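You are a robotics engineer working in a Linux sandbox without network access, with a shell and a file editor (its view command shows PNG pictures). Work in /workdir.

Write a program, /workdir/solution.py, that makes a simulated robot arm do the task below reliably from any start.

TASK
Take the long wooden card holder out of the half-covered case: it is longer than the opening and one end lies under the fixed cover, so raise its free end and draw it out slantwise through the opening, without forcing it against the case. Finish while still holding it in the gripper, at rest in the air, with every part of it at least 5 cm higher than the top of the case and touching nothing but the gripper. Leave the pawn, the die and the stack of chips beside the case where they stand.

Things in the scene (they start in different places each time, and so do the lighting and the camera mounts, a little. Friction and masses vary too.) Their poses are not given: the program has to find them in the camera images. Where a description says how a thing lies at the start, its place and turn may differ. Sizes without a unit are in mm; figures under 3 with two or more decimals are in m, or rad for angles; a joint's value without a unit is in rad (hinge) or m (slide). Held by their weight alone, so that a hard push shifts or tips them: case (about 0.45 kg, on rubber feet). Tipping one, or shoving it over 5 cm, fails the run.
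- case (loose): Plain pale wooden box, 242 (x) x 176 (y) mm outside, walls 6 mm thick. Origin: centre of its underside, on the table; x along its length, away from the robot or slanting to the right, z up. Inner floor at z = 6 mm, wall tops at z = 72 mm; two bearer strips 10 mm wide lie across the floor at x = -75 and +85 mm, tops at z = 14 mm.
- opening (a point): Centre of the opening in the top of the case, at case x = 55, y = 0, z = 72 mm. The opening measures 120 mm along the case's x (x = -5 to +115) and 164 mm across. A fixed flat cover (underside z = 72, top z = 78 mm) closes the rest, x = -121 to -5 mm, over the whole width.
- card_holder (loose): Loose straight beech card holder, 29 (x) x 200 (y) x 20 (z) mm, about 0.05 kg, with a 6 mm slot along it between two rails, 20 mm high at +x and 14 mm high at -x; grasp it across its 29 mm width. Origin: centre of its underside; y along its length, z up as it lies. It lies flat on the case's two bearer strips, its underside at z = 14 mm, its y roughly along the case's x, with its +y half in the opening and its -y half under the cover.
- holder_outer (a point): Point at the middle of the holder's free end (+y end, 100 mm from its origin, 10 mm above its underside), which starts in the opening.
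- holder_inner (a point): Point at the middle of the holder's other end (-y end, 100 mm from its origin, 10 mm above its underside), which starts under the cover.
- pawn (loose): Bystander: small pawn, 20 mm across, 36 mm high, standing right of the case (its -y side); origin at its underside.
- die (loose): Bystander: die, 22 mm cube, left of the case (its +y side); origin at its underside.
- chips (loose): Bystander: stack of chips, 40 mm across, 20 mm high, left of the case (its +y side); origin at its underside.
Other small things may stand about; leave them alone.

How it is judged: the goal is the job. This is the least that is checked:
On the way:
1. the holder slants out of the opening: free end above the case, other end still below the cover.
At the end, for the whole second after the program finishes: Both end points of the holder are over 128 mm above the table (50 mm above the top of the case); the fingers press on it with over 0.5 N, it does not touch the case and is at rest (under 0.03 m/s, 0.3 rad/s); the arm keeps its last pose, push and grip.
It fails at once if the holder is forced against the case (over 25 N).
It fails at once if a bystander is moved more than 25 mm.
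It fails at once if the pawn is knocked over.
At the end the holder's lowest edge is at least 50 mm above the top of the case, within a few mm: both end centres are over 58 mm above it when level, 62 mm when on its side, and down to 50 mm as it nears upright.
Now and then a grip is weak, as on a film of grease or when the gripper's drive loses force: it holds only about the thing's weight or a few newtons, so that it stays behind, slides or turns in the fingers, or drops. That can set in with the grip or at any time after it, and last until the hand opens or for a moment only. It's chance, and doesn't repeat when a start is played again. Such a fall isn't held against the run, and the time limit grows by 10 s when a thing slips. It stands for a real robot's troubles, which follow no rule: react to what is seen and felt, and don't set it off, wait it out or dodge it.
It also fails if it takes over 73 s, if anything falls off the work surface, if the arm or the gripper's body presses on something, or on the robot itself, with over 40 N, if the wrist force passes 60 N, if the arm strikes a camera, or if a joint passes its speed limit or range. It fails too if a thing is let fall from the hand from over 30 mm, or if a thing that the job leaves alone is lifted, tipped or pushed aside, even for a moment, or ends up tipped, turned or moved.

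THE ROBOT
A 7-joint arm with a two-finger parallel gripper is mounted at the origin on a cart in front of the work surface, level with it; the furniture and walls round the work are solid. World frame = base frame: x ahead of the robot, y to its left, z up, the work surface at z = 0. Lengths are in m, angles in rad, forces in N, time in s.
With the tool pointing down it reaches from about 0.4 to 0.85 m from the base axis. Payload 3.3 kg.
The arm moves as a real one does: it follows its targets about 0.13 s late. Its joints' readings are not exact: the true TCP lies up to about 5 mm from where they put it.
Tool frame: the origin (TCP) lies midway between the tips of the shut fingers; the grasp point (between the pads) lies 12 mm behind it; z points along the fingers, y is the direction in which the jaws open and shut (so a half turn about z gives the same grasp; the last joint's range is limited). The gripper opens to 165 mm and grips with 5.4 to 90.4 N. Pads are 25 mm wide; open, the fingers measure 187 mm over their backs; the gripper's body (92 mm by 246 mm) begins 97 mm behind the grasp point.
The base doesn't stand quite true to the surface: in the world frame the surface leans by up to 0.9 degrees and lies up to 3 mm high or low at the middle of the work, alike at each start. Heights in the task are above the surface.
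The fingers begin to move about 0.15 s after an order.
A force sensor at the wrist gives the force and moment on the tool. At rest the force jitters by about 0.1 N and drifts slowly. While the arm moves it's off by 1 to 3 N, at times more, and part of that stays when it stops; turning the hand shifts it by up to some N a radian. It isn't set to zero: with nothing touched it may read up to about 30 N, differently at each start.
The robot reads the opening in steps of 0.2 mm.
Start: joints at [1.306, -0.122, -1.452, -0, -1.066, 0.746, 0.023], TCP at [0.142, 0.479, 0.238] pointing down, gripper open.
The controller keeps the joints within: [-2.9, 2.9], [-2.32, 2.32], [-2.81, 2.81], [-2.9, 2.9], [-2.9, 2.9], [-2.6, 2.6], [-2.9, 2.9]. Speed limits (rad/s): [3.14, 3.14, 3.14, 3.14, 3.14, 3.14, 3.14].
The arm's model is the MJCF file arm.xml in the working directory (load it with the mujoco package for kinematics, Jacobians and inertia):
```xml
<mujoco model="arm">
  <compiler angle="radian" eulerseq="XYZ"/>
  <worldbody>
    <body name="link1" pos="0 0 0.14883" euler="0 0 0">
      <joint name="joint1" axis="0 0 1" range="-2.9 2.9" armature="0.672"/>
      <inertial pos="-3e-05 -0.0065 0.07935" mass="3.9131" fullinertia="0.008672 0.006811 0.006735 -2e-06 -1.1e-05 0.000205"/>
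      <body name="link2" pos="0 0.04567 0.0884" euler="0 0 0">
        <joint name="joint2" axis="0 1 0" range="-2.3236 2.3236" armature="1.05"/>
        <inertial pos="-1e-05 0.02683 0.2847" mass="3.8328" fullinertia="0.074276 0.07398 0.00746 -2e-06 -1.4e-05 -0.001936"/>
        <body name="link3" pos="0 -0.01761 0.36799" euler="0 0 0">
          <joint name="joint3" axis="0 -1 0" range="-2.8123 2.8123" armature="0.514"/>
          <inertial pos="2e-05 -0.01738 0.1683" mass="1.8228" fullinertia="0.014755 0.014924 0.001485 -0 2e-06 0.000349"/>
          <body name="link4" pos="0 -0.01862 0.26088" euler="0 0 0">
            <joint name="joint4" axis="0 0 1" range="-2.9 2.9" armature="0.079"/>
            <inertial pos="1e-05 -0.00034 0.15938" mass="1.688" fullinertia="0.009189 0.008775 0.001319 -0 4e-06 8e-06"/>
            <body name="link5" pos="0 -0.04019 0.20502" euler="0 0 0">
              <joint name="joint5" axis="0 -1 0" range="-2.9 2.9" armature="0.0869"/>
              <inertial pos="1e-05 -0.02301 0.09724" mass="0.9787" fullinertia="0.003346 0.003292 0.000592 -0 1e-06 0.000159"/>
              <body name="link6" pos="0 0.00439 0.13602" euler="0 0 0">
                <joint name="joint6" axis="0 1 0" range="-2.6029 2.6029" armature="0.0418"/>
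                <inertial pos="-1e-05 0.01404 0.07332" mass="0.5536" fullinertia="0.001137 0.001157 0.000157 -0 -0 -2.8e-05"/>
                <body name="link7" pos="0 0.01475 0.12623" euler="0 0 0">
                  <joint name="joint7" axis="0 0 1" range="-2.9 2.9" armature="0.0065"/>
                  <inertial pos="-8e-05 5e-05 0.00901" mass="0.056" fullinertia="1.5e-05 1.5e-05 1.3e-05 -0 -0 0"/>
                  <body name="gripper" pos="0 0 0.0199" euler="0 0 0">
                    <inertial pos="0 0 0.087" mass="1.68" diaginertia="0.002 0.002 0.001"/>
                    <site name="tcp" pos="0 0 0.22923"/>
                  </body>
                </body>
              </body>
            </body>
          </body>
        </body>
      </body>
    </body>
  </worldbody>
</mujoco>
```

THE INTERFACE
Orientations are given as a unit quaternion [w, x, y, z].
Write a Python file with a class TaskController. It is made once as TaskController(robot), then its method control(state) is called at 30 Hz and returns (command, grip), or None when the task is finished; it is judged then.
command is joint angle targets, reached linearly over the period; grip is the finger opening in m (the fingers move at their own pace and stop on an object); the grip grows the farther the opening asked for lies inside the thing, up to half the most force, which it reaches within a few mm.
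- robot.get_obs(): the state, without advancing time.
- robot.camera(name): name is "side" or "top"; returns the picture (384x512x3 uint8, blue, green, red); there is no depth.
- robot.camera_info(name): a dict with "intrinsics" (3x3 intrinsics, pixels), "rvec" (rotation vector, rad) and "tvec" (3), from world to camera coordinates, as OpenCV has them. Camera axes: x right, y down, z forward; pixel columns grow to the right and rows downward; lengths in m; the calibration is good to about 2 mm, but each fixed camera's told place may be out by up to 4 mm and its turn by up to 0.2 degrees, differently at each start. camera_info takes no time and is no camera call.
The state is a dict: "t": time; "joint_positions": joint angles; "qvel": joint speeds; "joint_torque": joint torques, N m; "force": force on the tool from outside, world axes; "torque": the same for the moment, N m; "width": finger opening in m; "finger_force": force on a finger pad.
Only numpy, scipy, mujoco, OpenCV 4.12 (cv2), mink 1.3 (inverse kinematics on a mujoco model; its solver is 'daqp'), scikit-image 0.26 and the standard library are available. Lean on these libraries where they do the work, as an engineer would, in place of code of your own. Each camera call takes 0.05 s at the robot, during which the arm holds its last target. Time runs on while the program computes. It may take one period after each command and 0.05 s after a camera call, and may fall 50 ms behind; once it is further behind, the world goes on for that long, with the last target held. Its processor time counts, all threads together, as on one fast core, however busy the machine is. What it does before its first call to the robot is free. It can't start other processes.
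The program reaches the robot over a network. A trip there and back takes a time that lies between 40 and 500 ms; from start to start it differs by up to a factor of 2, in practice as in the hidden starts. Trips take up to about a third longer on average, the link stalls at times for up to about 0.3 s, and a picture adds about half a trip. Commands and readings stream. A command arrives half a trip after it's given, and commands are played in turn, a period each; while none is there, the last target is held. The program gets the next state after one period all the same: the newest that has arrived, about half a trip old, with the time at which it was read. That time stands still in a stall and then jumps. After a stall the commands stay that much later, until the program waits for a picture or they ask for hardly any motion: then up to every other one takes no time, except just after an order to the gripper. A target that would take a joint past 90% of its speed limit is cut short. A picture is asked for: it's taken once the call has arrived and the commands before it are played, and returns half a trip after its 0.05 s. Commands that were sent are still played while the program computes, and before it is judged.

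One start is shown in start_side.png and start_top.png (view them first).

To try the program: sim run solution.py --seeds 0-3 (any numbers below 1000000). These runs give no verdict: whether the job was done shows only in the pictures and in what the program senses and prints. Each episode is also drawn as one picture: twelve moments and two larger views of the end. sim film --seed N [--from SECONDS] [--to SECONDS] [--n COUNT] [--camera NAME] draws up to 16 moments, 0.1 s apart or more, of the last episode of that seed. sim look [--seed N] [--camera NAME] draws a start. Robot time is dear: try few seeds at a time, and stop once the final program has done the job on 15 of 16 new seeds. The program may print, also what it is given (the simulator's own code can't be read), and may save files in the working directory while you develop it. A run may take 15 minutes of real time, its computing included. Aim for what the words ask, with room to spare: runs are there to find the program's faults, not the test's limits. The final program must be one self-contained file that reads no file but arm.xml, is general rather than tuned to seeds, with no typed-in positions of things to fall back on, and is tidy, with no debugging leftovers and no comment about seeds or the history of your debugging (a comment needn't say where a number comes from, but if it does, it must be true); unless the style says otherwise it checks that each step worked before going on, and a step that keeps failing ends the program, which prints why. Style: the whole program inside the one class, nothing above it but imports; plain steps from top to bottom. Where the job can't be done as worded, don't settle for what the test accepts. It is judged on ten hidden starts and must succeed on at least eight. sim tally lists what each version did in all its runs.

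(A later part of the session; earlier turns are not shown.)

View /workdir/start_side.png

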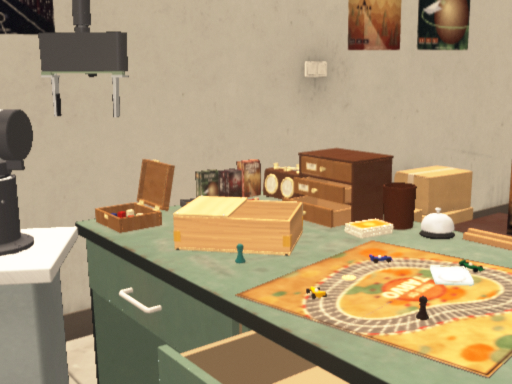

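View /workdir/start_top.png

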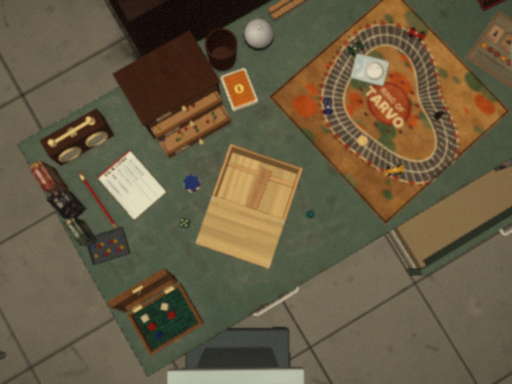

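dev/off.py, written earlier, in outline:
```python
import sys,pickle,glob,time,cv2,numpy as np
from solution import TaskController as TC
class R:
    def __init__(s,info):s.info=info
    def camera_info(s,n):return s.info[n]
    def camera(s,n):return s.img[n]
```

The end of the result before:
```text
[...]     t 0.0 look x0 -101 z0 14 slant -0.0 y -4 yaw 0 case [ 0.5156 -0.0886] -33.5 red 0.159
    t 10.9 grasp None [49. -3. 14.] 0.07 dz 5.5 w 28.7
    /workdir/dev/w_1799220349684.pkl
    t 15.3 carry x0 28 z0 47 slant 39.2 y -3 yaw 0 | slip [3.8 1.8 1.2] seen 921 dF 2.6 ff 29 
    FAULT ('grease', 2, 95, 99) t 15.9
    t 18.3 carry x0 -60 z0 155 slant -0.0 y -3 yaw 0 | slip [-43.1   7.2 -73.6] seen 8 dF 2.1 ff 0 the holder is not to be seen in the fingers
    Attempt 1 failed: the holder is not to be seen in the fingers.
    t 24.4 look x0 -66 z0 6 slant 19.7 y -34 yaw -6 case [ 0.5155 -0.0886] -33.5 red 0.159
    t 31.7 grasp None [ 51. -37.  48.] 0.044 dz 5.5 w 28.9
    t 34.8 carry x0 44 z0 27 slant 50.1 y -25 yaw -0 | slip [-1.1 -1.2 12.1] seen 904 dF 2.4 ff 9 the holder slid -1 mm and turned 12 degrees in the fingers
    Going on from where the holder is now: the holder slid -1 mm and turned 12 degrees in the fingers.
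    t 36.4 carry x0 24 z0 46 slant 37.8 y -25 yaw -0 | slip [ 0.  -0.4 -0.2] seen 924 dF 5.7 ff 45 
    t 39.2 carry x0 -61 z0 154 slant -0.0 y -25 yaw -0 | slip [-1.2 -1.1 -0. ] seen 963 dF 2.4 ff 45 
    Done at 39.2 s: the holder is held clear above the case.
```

```bash
cd /workdir; python - <<'E'
import pickle,numpy as np
for f,t0,t1 in(('w_1799220349684',31.6,34.2),('w_1799219826877',27.5,30.3),('w_1799219905675',25.3,29.2)):
    d=pickle.load(open('dev/%s.pkl'%f,'rb'))
    L=[l for l in d['log'] if t0<=l[0]['t']<t1]
    F0=L[0][0]['force'];print(f)
    for l in L[::3]: print('%.2f ff %.1f w %.1f'%(l[0]['t'],l[0]['finger_force'],l[0]['width']*1e3),(l[0]['force']-F0).round(1),(l[2][[0,2],3]*1e3).round())
E
```

```text
w_1799220349684
31.62 ff 44.7 w 28.9 [0. 0. 0.] [51. 48.]
31.72 ff 44.7 w 28.9 [ 0.   0.1 -0. ] [51. 48.]
31.79 ff 44.7 w 28.9 [ 0.  0. -0.] [51. 50.]
31.91 ff 44.7 w 28.9 [0.2 0.3 0.4] [51. 54.]
31.99 ff 44.7 w 28.9 [0.1 0.1 0.5] [53. 57.]
32.08 ff 44.7 w 28.9 [-0.1  0.1  0.5] [57. 60.]
32.21 ff 44.7 w 28.9 [0.1 0.2 0.5] [62. 63.]
32.32 ff 44.7 w 28.9 [ 1.8 -0.8 -1.2] [67. 68.]
32.42 ff 44.7 w 28.9 [-0.  -0.2 -0.8] [73. 72.]
32.52 ff 9.5 w 28.9 [-0.1  0.2 -0.2] [79. 77.]
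32.61 ff 9.0 w 28.9 [-1.2 -0.6 -1. ] [86. 82.]
32.72 ff 8.9 w 28.9 [-0.7 -0.8 -1. ] [92. 86.]
32.78 ff 8.9 w 28.9 [ 0.6 -0.6  0.2] [98. 92.]
32.91 ff 8.9 w 28.9 [ 0.7 -0.3 -0.5] [103.  98.]
32.99 ff 8.9 w 28.9 [ 0.   0.2 -0.6] [107. 103.]
32.99 ff 8.9 w 28.9 [ 0.   0.2 -0.6] [111. 109.]
33.21 ff 8.9 w 28.9 [0.3 0.9 0.2] [115. 113.]
33.32 ff 45.2 w 28.7 [0.6 1.2 0.3] [118. 117.]
33.41 ff 45.2 w 28.7 [ 0.1  0.3 -0.4] [120. 120.]
33.52 ff 45.2 w 28.7 [ 0.5 -0.2 -1.2] [121. 122.]
33.62 ff 45.2 w 28.7 [-0.1  0.1 -0.2] [122. 123.]
33.69 ff 45.2 w 28.7 [-0.1 -0.5 -0.5] [123. 123.]
33.79 ff 45.2 w 28.7 [ 0.4 -0.1  0. ] [123. 123.]
33.88 ff 45.2 w 28.7 [-0.4  0.6 -0.3] [123. 123.]
34.02 ff 45.2 w 28.7 [-0.9  0.1 -0.5] [123. 123.]
w_1799219826877
27.52 ff 22.3 w 28.9 [0. 0. 0.] [50. 49.]
27.60 ff 21.0 w 28.9 [-0.4 -0.1 -0.1] [50. 50.]
27.72 ff 21.0 w 28.9 [-0.3 -0.1  0. ] [50. 54.]
27.82 ff 21.0 w 28.9 [-0.3  0.   0.1] [51. 56.]
27.92 ff 21.0 w 28.9 [-0.5 -0.1  0. ] [54. 58.]
28.02 ff 21.0 w 28.9 [ 0.8 -0.2  0.7] [57. 61.]
28.10 ff 21.0 w 28.9 [ 1.1 -0.5 -0.7] [61. 63.]
28.20 ff 21.0 w 28.9 [-0.5 -0.2 -1.1] [65. 66.]
28.32 ff 21.0 w 28.9 [-1.2  0.3 -1.3] [69. 70.]
28.40 ff 21.0 w 28.9 [-0.8 -0.1 -0.9] [74. 73.]
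28.52 ff 21.0 w 28.9 [-0.4 -0.  -1. ] [79. 77.]
28.62 ff 21.0 w 28.9 [-0.7  0.4 -1.1] [84. 81.]
28.71 ff 21.0 w 28.9 [-0.6 -0.2 -0.8] [90. 84.]
28.82 ff 21.0 w 28.9 [-0.5  0.4 -1.6] [95. 88.]
28.92 ff 21.0 w 28.9 [-1.  -0.1 -1. ] [99. 94.]
28.99 ff 21.0 w 28.9 [-0.3 -0.  -0.9] [104.  99.]
29.10 ff 21.0 w 28.9 [-0.7 -0.  -0.1] [108. 104.]
29.22 ff 21.0 w 28.9 [-0.5 -0.3 -0.7] [111. 109.]
29.32 ff 21.0 w 28.9 [-0.1 -0.  -0.1] [115. 113.]
29.43 ff 45.2 w 28.7 [-0.1 -0.6 -1.3] [117. 117.]
29.51 ff 45.2 w 28.7 [-0.5  0.2 -0.7] [120. 119.]
29.61 ff 45.2 w 28.7 [-0.5 -0.3 -0.1] [121. 121.]
29.69 ff 45.2 w 28.7 [-0.1 -0.8 -1.6] [122. 123.]
29.82 ff 45.2 w 28.7 [-0.8 -0.4 -0.8] [123. 123.]
29.92 ff 45.2 w 28.7 [-0.5 -0.1 -0.3] [123. 123.]
29.99 ff 45.2 w 28.7 [-0.7  0.1 -0.7] [123. 123.]
30.11 ff 45.2 w 28.7 [-0.9 -1.  -1.1] [123. 123.]
w_1799219905675
25.32 ff 45.0 w 28.7 [0. 0. 0.] [51. 14.]
25.34 ff 45.0 w 28.7 [-0.1  0.2 -0. ] [51. 14.]
25.52 ff 15.1 w 28.9 [-0.1  0.   0.1] [51. 15.]
25.62 ff 15.1 w 28.9 [-0.1 -0.   0.2] [51. 17.]
25.71 ff 15.1 w 28.9 [-0.1 -0.1  0.9] [51. 20.]
25.77 ff 15.1 w 28.9 [-0.2 -0.1  0.8] [51. 23.]
25.93 ff 15.1 w 28.9 [-0.1  0.1  1. ] [51. 26.]
26.02 ff 15.1 w 28.9 [-0.3  0.1  0.9] [52. 29.]
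26.09 ff 15.1 w 28.9 [ 0.5 -0.   0.8] [52. 33.]
26.19 ff 15.1 w 28.9 [-1.  -0.3 -0.7] [53. 37.]
26.24 ff 15.1 w 28.9 [-1.3 -0.2 -1.3] [54. 42.]
26.40 ff 15.1 w 28.9 [-0.2 -0.4 -0.4] [55. 47.]
26.52 ff 15.1 w 28.9 [-0.3  0.4 -0.9] [56. 52.]
26.61 ff 15.1 w 28.9 [-2.   1.  -1.2] [57. 58.]
26.64 ff 15.1 w 28.9 [-0.6  0.6 -0.5] [61. 63.]
26.74 ff 15.1 w 28.9 [ 0.5  0.5 -0.6] [68. 67.]
26.90 ff 15.1 w 28.9 [-0.2 -0.4 -0.5] [76. 71.]
27.02 ff 15.1 w 28.9 [-1.1  0.7 -0.7] [84. 75.]
27.10 ff 15.1 w 28.9 [-1.   0.6 -0.9] [91. 80.]
27.21 ff 15.1 w 28.9 [-0.9  0.4 -0.1] [98. 85.]
27.28 ff 15.1 w 28.9 [-1.4  0.5 -0.1] [104.  90.]
27.34 ff 15.1 w 28.9 [-1.4  1.9 -0.2] [110.  95.]
27.52 ff 15.1 w 28.9 [-0.8  0.  -0.5] [117. 100.]
27.61 ff 15.1 w 28.9 [-0.8  0.6 -0.7] [121. 105.]
27.71 ff 15.1 w 28.9 [ 0.1  0.4 -1.2] [124. 111.]
27.82 ff 15.1 w 28.9 [-0.9 -0.4 -0.2] [128. 116.]
27.92 ff 15.1 w 28.9 [-1.2 -0.6 -0.5] [131. 121.]
28.02 ff 15.1 w 28.9 [-0.6  0.  -0.1] [133. 125.]
28.04 ff 15.1 w 28.9 [-0.6  0.6  0.1] [136. 128.]
28.14 ff 15.1 w 28.9 [-0.7 -0.1 -1. ] [138. 132.]
28.26 ff 45.2 w 28.7 [-1.   0.7 -1.6] [139. 134.]
28.35 ff 45.2 w 28.7 [-0.2  0.6 -0.4] [141. 136.]
28.48 ff 45.2 w 28.7 [-0.8  0.8 -0.6] [142. 137.]
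28.56 ff 45.2 w 28.7 [-0.2  0.  -1.1] [142. 138.]
28.72 ff 45.2 w 28.7 [-0.5 -0.5 -0.8] [142. 138.]
28.80 ff 45.2 w 28.7 [-1.   0.6 -0.7] [142. 138.]
28.86 ff 45.2 w 28.7 [-0.4  0.4 -0.9] [142. 138.]
29.00 ff 45.2 w 28.7 [-0.5  0.7 -0.7] [142. 138.]
```

```bash
cd /workdir; cat solution.py dev/wrap.py > dev/logged.py; sim run dev/logged.py --seeds 40-51 | grep -v "drawn\|printed"
```

```text
seed 40: ran (20.05 s, 0.39 s of it while the program computed)
  peaks (forces smoothed over 0.04 s; joint_speed as a share of its limit): {'wrist_N': 10.28, 'joint_speed': 0.32}
    t 0.0 look x0 -96 z0 14 slant 0.0 y 9 yaw -1 case [ 0.5604 -0.0017] -42.8 red 0.097
    /workdir/dev/w_1799220421257.pkl
    t 11.2 grasp None [49.  8. 14.] 0.07 dz 4.9 w 29.1
    t 15.5 carry x0 20 z0 43 slant 39.7 y 8 yaw -0 | slip [-5.2  4.5  1.7] seen 862 dF 2.5 ff 44 
    t 18.4 carry x0 -61 z0 152 slant -1.1 y 8 yaw -0 | slip [-0.4 -5.6 -1.1] seen 727 dF 5.9 ff 44 
    Done at 18.4 s: the holder is held clear above the case.
seed 41: ran (27.03 s, 0.8 s of it while the program computed)
  peaks (forces smoothed over 0.04 s; joint_speed as a share of its limit): {'wrist_N': 10.95, 'joint_speed': 0.33}
    t 0.0 look x0 -91 z0 14 slant 0.0 y -4 yaw 1 case [0.5682 0.0135] -5.6 red 0.079
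    t 4.1 grasp the hand met resistance [49. -3. 14.] 0.07 dz 0.0 w 70.1
    Attempt 1 failed: the hand met resistance.
    t 6.4 look x0 -111 z0 14 slant 0.3 y 30 yaw -14 case [0.5482 0.0301] -15.0 red 0.079
    /workdir/dev/w_1799220423642.pkl
    t 17.4 grasp None [49. 15. 20.] 0.07 dz 5.4 w 29.5
    t 22.4 carry x0 29 z0 46 slant 38.5 y 15 yaw 0 | slip [ 3.7 -1.2  0.5] seen 783 dF 3.9 ff 43 
    t 25.4 carry x0 -59 z0 155 slant 0.0 y 15 yaw 0 | slip [0.9 0.3 0. ] seen 862 dF 3.1 ff 43 
    Done at 25.4 s: the holder is held clear above the case.
seed 42: ran (21.13 s, 0.55 s of it while the program computed)
  peaks (forces smoothed over 0.04 s; joint_speed as a share of its limit): {'wrist_N': 10.96, 'joint_speed': 0.32}
    t 0.0 look x0 -106 z0 14 slant 0.0 y 11 yaw 2 case [ 0.5441 -0.0922] -11.9 red 0.108
    /workdir/dev/w_1799220421309.pkl
    t 11.5 grasp None [49. 13. 14.] 0.07 dz 5.7 w 28.7
    t 16.2 carry x0 28 z0 46 slant 38.4 y 13 yaw -0 | slip [ 2.7 -1.7  0.4] seen 950 dF 2.1 ff 45 
    t 19.4 carry x0 -58 z0 156 slant 0.4 y 13 yaw -0 | slip [1.9 2.4 0.4] seen 1035 dF 2.2 ff 45 
    Done at 19.4 s: the holder is held clear above the case.
seed 43: ran (19.47 s, 0.5 s of it while the program computed)
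  peaks (forces smoothed over 0.04 s; joint_speed as a share of its limit): {'wrist_N': 8.45, 'joint_speed': 0.32}
    t 0.0 look x0 -101 z0 14 slant 0.0 y -7 yaw -2 case [ 0.5339 -0.0786] -4.9 red 0.087
    t 10.7 grasp None [48. -8. 14.] 0.07 dz 5.7 w 28.9
    /workdir/dev/w_1799220420599.pkl
    t 15.1 carry x0 30 z0 49 slant 38.8 y -8 yaw -0 | slip [6.1 0.4 0.8] seen 962 dF 1.5 ff 45 
    t 17.9 carry x0 -61 z0 155 slant 0.3 y -8 yaw -0 | slip [-1.4  0.9  0.3] seen 1009 dF 2.2 ff 45 
    Done at 17.9 s: the holder is held clear above the case.
seed 44: ran (21.12 s, 0.52 s of it while the program computed)
  peaks (forces smoothed over 0.04 s; joint_speed as a share of its limit): {'wrist_N': 11.11, 'joint_speed': 0.32}
    t 0.0 look x0 -108 z0 14 slant 0.0 y 8 yaw -0 case [ 0.5138 -0.069 ] 1.4 red 0.151
    /workdir/dev/w_1799220439093.pkl
    t 11.6 grasp None [52.  7. 14.] 0.07 dz 5.3 w 28.7
    t 16.3 carry x0 31 z0 47 slant 38.8 y 7 yaw -0 | slip [ 5.9 -1.   0.8] seen 985 dF 1.4 ff 45 
    t 19.3 carry x0 -63 z0 158 slant -0.7 y 7 yaw -0 | slip [-2.7  1.2 -0.7] seen 965 dF 2.1 ff 45 
    Done at 19.3 s: the holder is held clear above the case.
seed 45: ran (21.35 s, 0.5 s of it while the program computed)
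  peaks (forces smoothed over 0.04 s; joint_speed as a share of its limit): {'wrist_N': 9.39, 'joint_speed': 0.32}
    t 0.0 look x0 -101 z0 14 slant 0.0 y 6 yaw 0 case [ 0.5367 -0.0589] -6.4 red 0.121
    Gripping again: the grip is weak.
    /workdir/dev/w_1799220438524.pkl
    t 12.6 grasp None [49.  7. 14.] 0.07 dz 5.4 w 28.7
    t 16.9 carry x0 27 z0 43 slant 38.2 y 7 yaw 0 | slip [ 0.4 -3.2  0.2] seen 979 dF 1.9 ff 45 
    t 19.8 carry x0 -57 z0 156 slant 1.1 y 7 yaw 0 | slip [2.3 4.1 1.1] seen 1001 dF 2.7 ff 45 
    Done at 19.8 s: the holder is held clear above the case.
seed 46: ran (20.47 s, 0.47 s of it while the program computed)
  peaks (forces smoothed over 0.04 s; joint_speed as a share of its limit): {'wrist_N': 11.16, 'joint_speed': 0.32}
    t 0.0 look x0 -94 z0 14 slant -0.0 y -10 yaw 2 case [ 0.5219 -0.0839] -15.6 red 0.125
    /workdir/dev/w_1799220440612.pkl
    t 11.4 grasp None [51. -9. 14.] 0.07 dz 5.7 w 28.7
    t 15.8 carry x0 30 z0 47 slant 38.7 y -9 yaw 0 | slip [ 5.5 -1.3  0.7] seen 908 dF 1.7 ff 45 
    t 18.8 carry x0 -64 z0 156 slant 0.2 y -9 yaw 0 | slip [-4.3  2.   0.2] seen 1065 dF 1.9 ff 45 
    Done at 18.8 s: the holder is held clear above the case.
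seed 47: ran (20.38 s, 0.58 s of it while the program computed)
  peaks (forces smoothed over 0.04 s; joint_speed as a share of its limit): {'wrist_N': 10.43, 'joint_speed': 0.32}
    t 0.0 look x0 -101 z0 14 slant -0.0 y -10 yaw -0 case [ 0.5301 -0.0392] -5.5 red 0.133
    /workdir/dev/w_1799220449605.pkl
    t 11.2 grasp None [ 49. -10.  14.] 0.07 dz 5.3 w 28.9
    t 15.7 carry x0 29 z0 45 slant 38.9 y -10 yaw -0 | slip [ 3.5 -1.2  0.9] seen 897 dF 2.1 ff 44 
    t 18.7 carry x0 -63 z0 158 slant -0.5 y -10 yaw -0 | slip [-2.4  1.5 -0.5] seen 945 dF 2.2 ff 44 
    Done at 18.7 s: the holder is held clear above the case.
seed 48: ran (19.49 s, 0.59 s of it while the program computed)
  peaks (forces smoothed over 0.04 s; joint_speed as a share of its limit): {'wrist_N': 8.1, 'joint_speed': 0.32}
    t 0.0 look x0 -99 z0 14 slant 0.0 y 9 yaw 0 case [ 0.5594 -0.049 ] -12.1 red 0.104
    t 10.7 grasp None [51.  9. 14.] 0.07 dz 5.5 w 28.7
    /workdir/dev/w_1799220457234.pkl
    t 15.1 carry x0 29 z0 47 slant 38.2 y 9 yaw -0 | slip [ 4.7 -1.6  0.2] seen 737 dF 1.9 ff 45 
    t 17.9 carry x0 -63 z0 155 slant 0.3 y 9 yaw -0 | slip [-3.2  1.   0.3] seen 951 dF 1.6 ff 45 
    Done at 17.9 s: the holder is held clear above the case.
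seed 49: ran (20.52 s, 0.42 s of it while the program computed)
  peaks (forces smoothed over 0.04 s; joint_speed as a share of its limit): {'wrist_N': 10.65, 'joint_speed': 0.32}
    t 0.0 look x0 -99 z0 14 slant 0.0 y -11 yaw 3 case [ 0.5158 -0.1101] -15.6 red 0.091
    /workdir/dev/w_1799220458383.pkl
    t 11.4 grasp None [51. -9. 14.] 0.07 dz 5.9 w 28.9
    t 15.9 carry x0 30 z0 47 slant 38.7 y -9 yaw 0 | slip [ 5.1 -1.1  0.7] seen 924 dF 2.0 ff 45 
    t 18.9 carry x0 -63 z0 157 slant 0.0 y -9 yaw 0 | slip [-2.9  1.7  0. ] seen 1039 dF 2.1 ff 45 
    Done at 18.9 s: the holder is held clear above the case.
seed 50: ran (19.54 s, 0.42 s of it while the program computed)
  peaks (forces smoothed over 0.04 s; joint_speed as a share of its limit): {'wrist_N': 7.76, 'joint_speed': 0.32}
    t 0.0 look x0 -101 z0 14 slant -0.0 y -5 yaw -0 case [ 0.5264 -0.0332] -33.9 red 0.115
    t 10.8 grasp None [49. -5. 14.] 0.07 dz 5.1 w 28.9
    /workdir/dev/w_1799220458901.pkl
    t 15.1 carry x0 23 z0 49 slant 38.8 y -5 yaw 0 | slip [0.9 4.6 0.8] seen 925 dF 2.7 ff 44 
    t 17.9 carry x0 -61 z0 151 slant -0.6 y -5 yaw 0 | slip [-1.  -5.9 -0.6] seen 918 dF 2.6 ff 44 
    Done at 17.9 s: the holder is held clear above the case.
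seed 51: ran (19.74 s, 0.57 s of it while the program computed)
  peaks (forces smoothed over 0.04 s; joint_speed as a share of its limit): {'wrist_N': 8.66, 'joint_speed': 0.32}
    t 0.0 look x0 -98 z0 14 slant 0.0 y -7 yaw 2 case [ 0.5466 -0.0472] -35.2 red 0.133
    t 10.8 grasp None [52. -6. 14.] 0.07 dz 5.4 w 28.7
    /workdir/dev/w_1799220467540.pkl
    t 15.2 carry x0 27 z0 47 slant 39.9 y -6 yaw -0 | slip [2.7 3.9 1.9] seen 865 dF 2.5 ff 45 
    t 18.1 carry x0 -63 z0 155 slant -1.4 y -6 yaw -0 | slip [-2.9 -4.2 -1.4] seen 890 dF 2.2 ff 45 
    Done at 18.1 s: the holder is held clear above the case.
12 run
```

```bash
cd /workdir; python - <<'E'
import sys;sys.path.insert(0,'dev')
from off import *
d=pickle.load(open('dev/w_1799220423642.pkl','rb'));c=TC(R(d['info']));c.lenses=d['lenses']
O=[]
for tag,P,case,H,hand in d['pics'][:2]:
    c.case=case;O.append(draw(c,P['top'],'top',H,(100,60,400,330)))
cv2.imwrite('dev/t.png',np.hstack(O))
L=d['log'];F0=L[0][0]['force']
for l in L[:190:3]: print('%.2f'%l[0]['t'],(l[0]['force']-F0).round(1),c.tool_in_world(l[0]['joint_positions'])[:3,3].round(3),l[1][0].round(2))
E
```

View /workdir/dev/t.png

```text
0.00 [0. 0. 0.] [0.141 0.48  0.237] [ 1.31 -0.12 -1.45  0.   -1.07  0.74  0.02]
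1.20 [ 0.  -0.1 -0. ] [0.141 0.48  0.237] [ 1.29 -0.12 -1.45  0.   -1.07  0.75  0.02]
1.28 [ 0.1 -0.2 -0. ] [0.141 0.48  0.237] [ 1.26 -0.11 -1.44  0.   -1.06  0.75  0.03]
1.39 [ 0.1 -0.1  0.1] [0.141 0.48  0.237] [ 1.22 -0.1  -1.44  0.   -1.06  0.75  0.03]
1.50 [ 0.1 -0.1  0. ] [0.141 0.48  0.237] [ 1.16 -0.09 -1.42  0.   -1.05  0.75  0.03]
1.56 [-0.3 -0.3  0.1] [0.141 0.48  0.237] [ 1.09 -0.07 -1.41  0.   -1.05  0.76  0.04]
1.65 [-2.6  0.5  0.4] [0.143 0.479 0.237] [ 1.01 -0.05 -1.4   0.   -1.04  0.76  0.04]
1.78 [-2.2  0.3  1.1] [0.161 0.476 0.237] [ 0.92 -0.03 -1.38  0.   -1.03  0.77  0.05]
1.90 [-2.3 -0.  -0.6] [0.186 0.473 0.237] [ 0.82 -0.01 -1.36  0.   -1.02  0.77  0.06]
1.98 [-1.2 -0.5  0.6] [0.208 0.468 0.237] [ 0.72  0.01 -1.34  0.   -1.01  0.78  0.06]
2.09 [ 0.7 -1.9  0.7] [0.246 0.458 0.236] [ 0.62  0.03 -1.32  0.   -1.    0.78  0.07]
2.20 [-0.3  0.3 -0.2] [0.283 0.445 0.236] [ 0.52  0.06 -1.31  0.   -0.99  0.79  0.08]
2.28 [-1.   0.2  1. ] [0.318 0.429 0.235] [ 0.42  0.08 -1.29  0.   -0.98  0.79  0.08]
2.38 [-0.2  1.4 -0.1] [0.359 0.406 0.234] [ 0.33  0.1  -1.27  0.   -0.97  0.8   0.09]
2.46 [ 0.9 -1.4 -1. ] [0.396 0.381 0.234] [ 0.25  0.12 -1.26  0.   -0.97  0.8   0.1 ]
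2.59 [-0.7  1.  -0.5] [0.453 0.331 0.232] [ 0.18  0.13 -1.24  0.   -0.96  0.81  0.1 ]
2.69 [-0.2 -0.2  0.5] [0.492 0.289 0.23 ] [ 0.12  0.14 -1.23  0.   -0.95  0.81  0.1 ]
2.75 [ 1.2 -1.6 -0.3] [0.513 0.262 0.229] [ 0.07  0.15 -1.22  0.   -0.95  0.81  0.11]
2.75 [ 1.2 -1.6 -0.3] [0.513 0.262 0.229] [ 0.04  0.16 -1.22  0.   -0.95  0.81  0.11]
2.75 [ 1.2 -1.6 -0.3] [0.513 0.262 0.229] [ 0.03  0.16 -1.22  0.   -0.95  0.82  0.11]
3.10 [ 1.  -3.8 -0.8] [0.59  0.112 0.224] [ 0.03  0.16 -1.22 -0.   -0.95  0.81  0.11]
3.18 [ 0.7 -2.1 -0.4] [0.592 0.106 0.224] [ 0.03  0.16 -1.23  0.   -0.94  0.8   0.11]
3.30 [-1.8  4.1 -0.3] [0.593 0.101 0.224] [ 0.03  0.16 -1.23 -0.   -0.94  0.8   0.11]
3.39 [ 0.4 -1.1  0.7] [0.601 0.076 0.223] [ 0.05  0.16 -1.24 -0.   -0.95  0.8   0.11]
3.49 [ 0.8 -0.7  1. ] [0.61  0.046 0.222] [ 0.07  0.15 -1.24 -0.   -0.95  0.8   0.11]
3.60 [-0.2 -2.3  0.7] [0.614 0.021 0.221] [ 0.1   0.14 -1.24 -0.   -0.95  0.8   0.11]
3.69 [-0.5 -1.5 -0.5] [0.616 0.012 0.22 ] [ 0.13  0.13 -1.25 -0.   -0.96  0.8   0.1 ]
3.80 [ 0.  -0.8  0. ] [0.616 0.008 0.22 ] [ 0.16  0.13 -1.25 -0.   -0.96  0.8   0.1 ]
3.84 [-0.1 -0.3  1.4] [0.617 0.007 0.219] [ 0.18  0.13 -1.25 -0.   -0.96  0.8   0.1 ]
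3.98 [ 0.1 -1.6 -1. ] [0.617 0.008 0.214] [ 0.19  0.13 -1.25 -0.   -0.96  0.8   0.1 ]
4.09 [ 0.6 -1.3 -0.3] [0.615 0.015 0.213] [ 0.2   0.13 -1.25 -0.   -0.96  0.8   0.1 ]
4.20 [ 0.2 -2.  -0.1] [0.612 0.029 0.214] [ 0.2   0.13 -1.24 -0.   -0.96  0.81  0.1 ]
4.29 [ 0.8 -1.1  0.4] [0.608 0.044 0.216] [ 0.2   0.13 -1.23 -0.   -0.97  0.82  0.1 ]
4.38 [-0.1  0.1 -0.1] [0.604 0.06  0.218] [ 0.2   0.13 -1.22 -0.   -0.97  0.83  0.1 ]
4.50 [ 0.1  0.1 -0.1] [0.599 0.081 0.221] [ 0.2   0.13 -1.22 -0.   -0.97  0.83  0.1 ]
4.58 [ 0.1  0.  -0. ] [0.596 0.093 0.222] [ 0.21  0.12 -1.22 -0.   -0.97  0.83  0.1 ]
4.71 [0.3 0.2 0. ] [0.593 0.105 0.223] [ 0.25  0.12 -1.23 -0.   -0.97  0.83  0.1 ]
4.79 [-0.1 -0.2  0.2] [0.592 0.107 0.224] [ 0.3   0.1  -1.24 -0.   -0.98  0.82  0.09]
4.89 [-0.   0.5 -1. ] [0.59  0.106 0.225] [ 0.37  0.09 -1.25 -0.   -0.98  0.82  0.09]
4.97 [ 0.1 -0.3  0.1] [0.59  0.105 0.229] [ 0.45  0.07 -1.27  0.   -0.99  0.81  0.08]
5.08 [ 1.2 -2.7  0. ] [0.592 0.104 0.236] [ 0.54  0.05 -1.29  0.   -1.    0.8   0.08]
5.18 [ 0.6 -1.3  0.6] [0.592 0.105 0.24 ] [ 0.63  0.03 -1.31  0.   -1.01  0.8   0.07]
5.24 [ 0.1 -1.3 -0.1] [0.591 0.107 0.24 ] [ 0.73  0.01 -1.33  0.   -1.02  0.79  0.06]
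5.35 [-0.3 -2.   0.8] [0.587 0.12  0.241] [ 0.84 -0.02 -1.35  0.   -1.02  0.78  0.06]
5.49 [ 0.8 -1.8  0.5] [0.574 0.153 0.242] [ 0.94 -0.04 -1.37  0.   -1.03  0.77  0.05]
5.58 [2.  0.4 0.6] [0.562 0.179 0.242] [ 1.03 -0.06 -1.39  0.   -1.04  0.77  0.04]
5.63 [ 1.2 -0.7  1.4] [0.551 0.201 0.242] [ 1.11 -0.08 -1.41  0.   -1.05  0.76  0.04]
5.78 [ 1.3 -0.2 -0.6] [0.515 0.258 0.243] [ 1.18 -0.09 -1.43  0.   -1.06  0.75  0.03]
5.83 [ 2.7 -0.6  0. ] [0.496 0.283 0.243] [ 1.24 -0.11 -1.44  0.   -1.06  0.75  0.03]
5.94 [2.1 0.5 0.1] [0.456 0.328 0.243] [ 1.28 -0.11 -1.45  0.   -1.06  0.75  0.03]
6.07 [3.1 1.6 0.7] [0.402 0.375 0.243] [ 1.3  -0.12 -1.45  0.   -1.07  0.74  0.02]
6.15 [ 0.6  1.7 -0.2] [0.363 0.403 0.242] [ 1.31 -0.12 -1.45  0.   -1.07  0.74  0.02]
6.30 [-2.3  1.6  0.1] [0.294 0.44  0.242] [ 1.31 -0.12 -1.45  0.   -1.07  0.74  0.02]
6.41 [-2.2  1.1  0.3] [0.248 0.458 0.241] [ 1.31 -0.12 -1.45  0.   -1.07  0.74  0.02]
7.96 [ 0.  -0.5 -0.1] [0.141 0.48  0.237] [ 1.29 -0.12 -1.45  0.   -1.07  0.75  0.03]
8.05 [ 0.2 -0.6  0. ] [0.141 0.48  0.237] [ 1.26 -0.11 -1.45  0.   -1.06  0.75  0.04]
8.16 [ 0.1 -0.5 -0. ] [0.141 0.48  0.237] [ 1.22 -0.1  -1.44  0.   -1.06  0.75  0.06]
8.27 [ 0.3 -0.6 -0.1] [0.141 0.48  0.237] [ 1.15 -0.09 -1.43  0.   -1.05  0.75  0.09]
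8.32 [ 0.3 -0.6 -0.3] [0.141 0.48  0.237] [ 1.08 -0.08 -1.42  0.   -1.05  0.75  0.12]
8.46 [-1.5 -0.6 -0.3] [0.146 0.478 0.237] [ 1.   -0.06 -1.4   0.   -1.04  0.76  0.16]
8.55 [-1.2  0.5  0.1] [0.159 0.476 0.236] [ 0.91 -0.04 -1.39  0.   -1.03  0.76  0.2 ]
8.66 [ 0.1 -0.2 -1.2] [0.183 0.472 0.236] [ 0.81 -0.02 -1.38 -0.   -1.02  0.76  0.25]
8.72 [-0.2 -1.3  0.5] [0.199 0.468 0.236] [ 0.71 -0.   -1.36 -0.   -1.02  0.77  0.29]
8.86 [-1.1  0.2  0.7] [0.248 0.455 0.235] [ 0.61  0.02 -1.34 -0.   -1.01  0.77  0.34]
```

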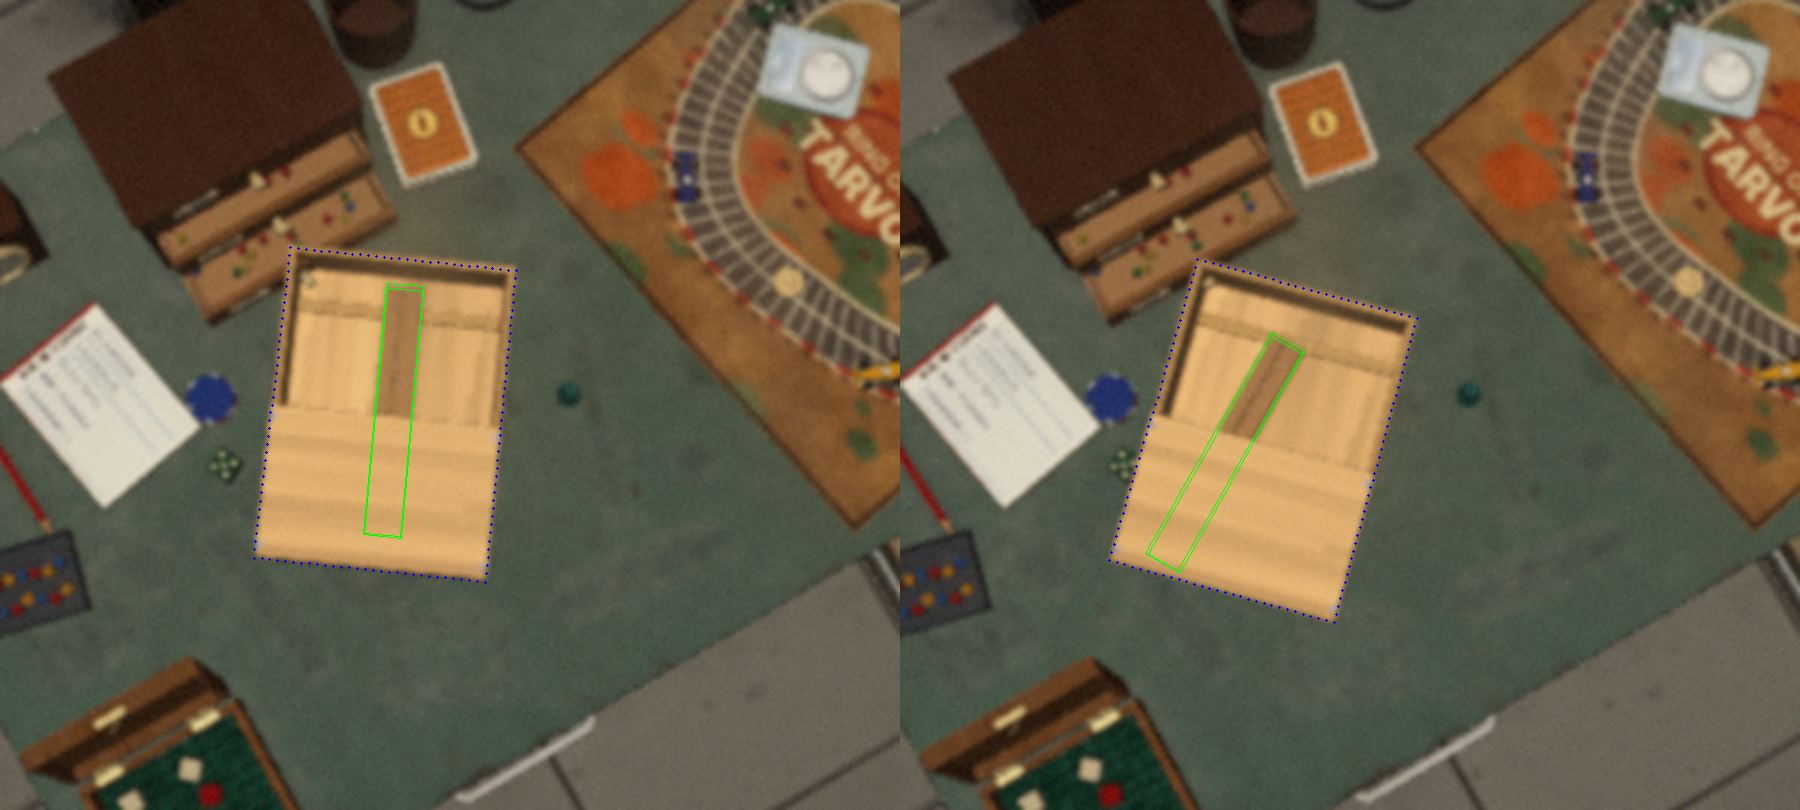

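```bash
cd /workdir; sim film --seed 41 --from 0 --to 7.5 --n 16 --camera top;  sim film --seed 41 --from 0 --to 7.5 --n 16 --camera side; python - <<'E'
import pickle,numpy as np
d=pickle.load(open('dev/w_1799220423642.pkl','rb'));L=d['log'];F0=L[0][0]['force']
for l in L[56:80]: print('%.2f'%l[0]['t'],(l[0]['force']-F0).round(1))
E
```

```text
picture: /workdir/pics/part_3_41.png
picture: /workdir/pics/part_4_41.png
2.75 [ 1.2 -1.6 -0.3]
2.75 [ 1.2 -1.6 -0.3]
3.03 [ 3.  -2.   0.3]
3.07 [ 2.7 -7.6 -0.1]
3.10 [ 1.  -3.8 -0.8]
3.12 [ 0.6 -2.9 -0.3]
3.15 [ 1.2 -2.4 -0.8]
3.18 [ 0.7 -2.1 -0.4]
3.22 [-0.6  2.5 -0.2]
3.27 [-2.2 10.5 -0.1]
3.30 [-1.8  4.1 -0.3]
3.33 [-0.9  0.9 -0.4]
3.36 [-0.9  0.6  0.4]
3.39 [ 0.4 -1.1  0.7]
3.42 [ 1.6  0.6 -0.7]
3.46 [ 0.9 -0.5  0.2]
3.49 [ 0.8 -0.7  1. ]
3.53 [ 0.3 -6.2  0.8]
3.57 [-0.2 -3.4  0.9]
3.60 [-0.2 -2.3  0.7]
3.62 [-0.6  0.8  0.5]
3.66 [-0.5 -0.2  0.4]
3.69 [-0.5 -1.5 -0.5]
3.73 [ 0.1 -1.1 -0. ]
```

View /workdir/pics/part_3_41.png

View /workdir/pics/part_4_41.png

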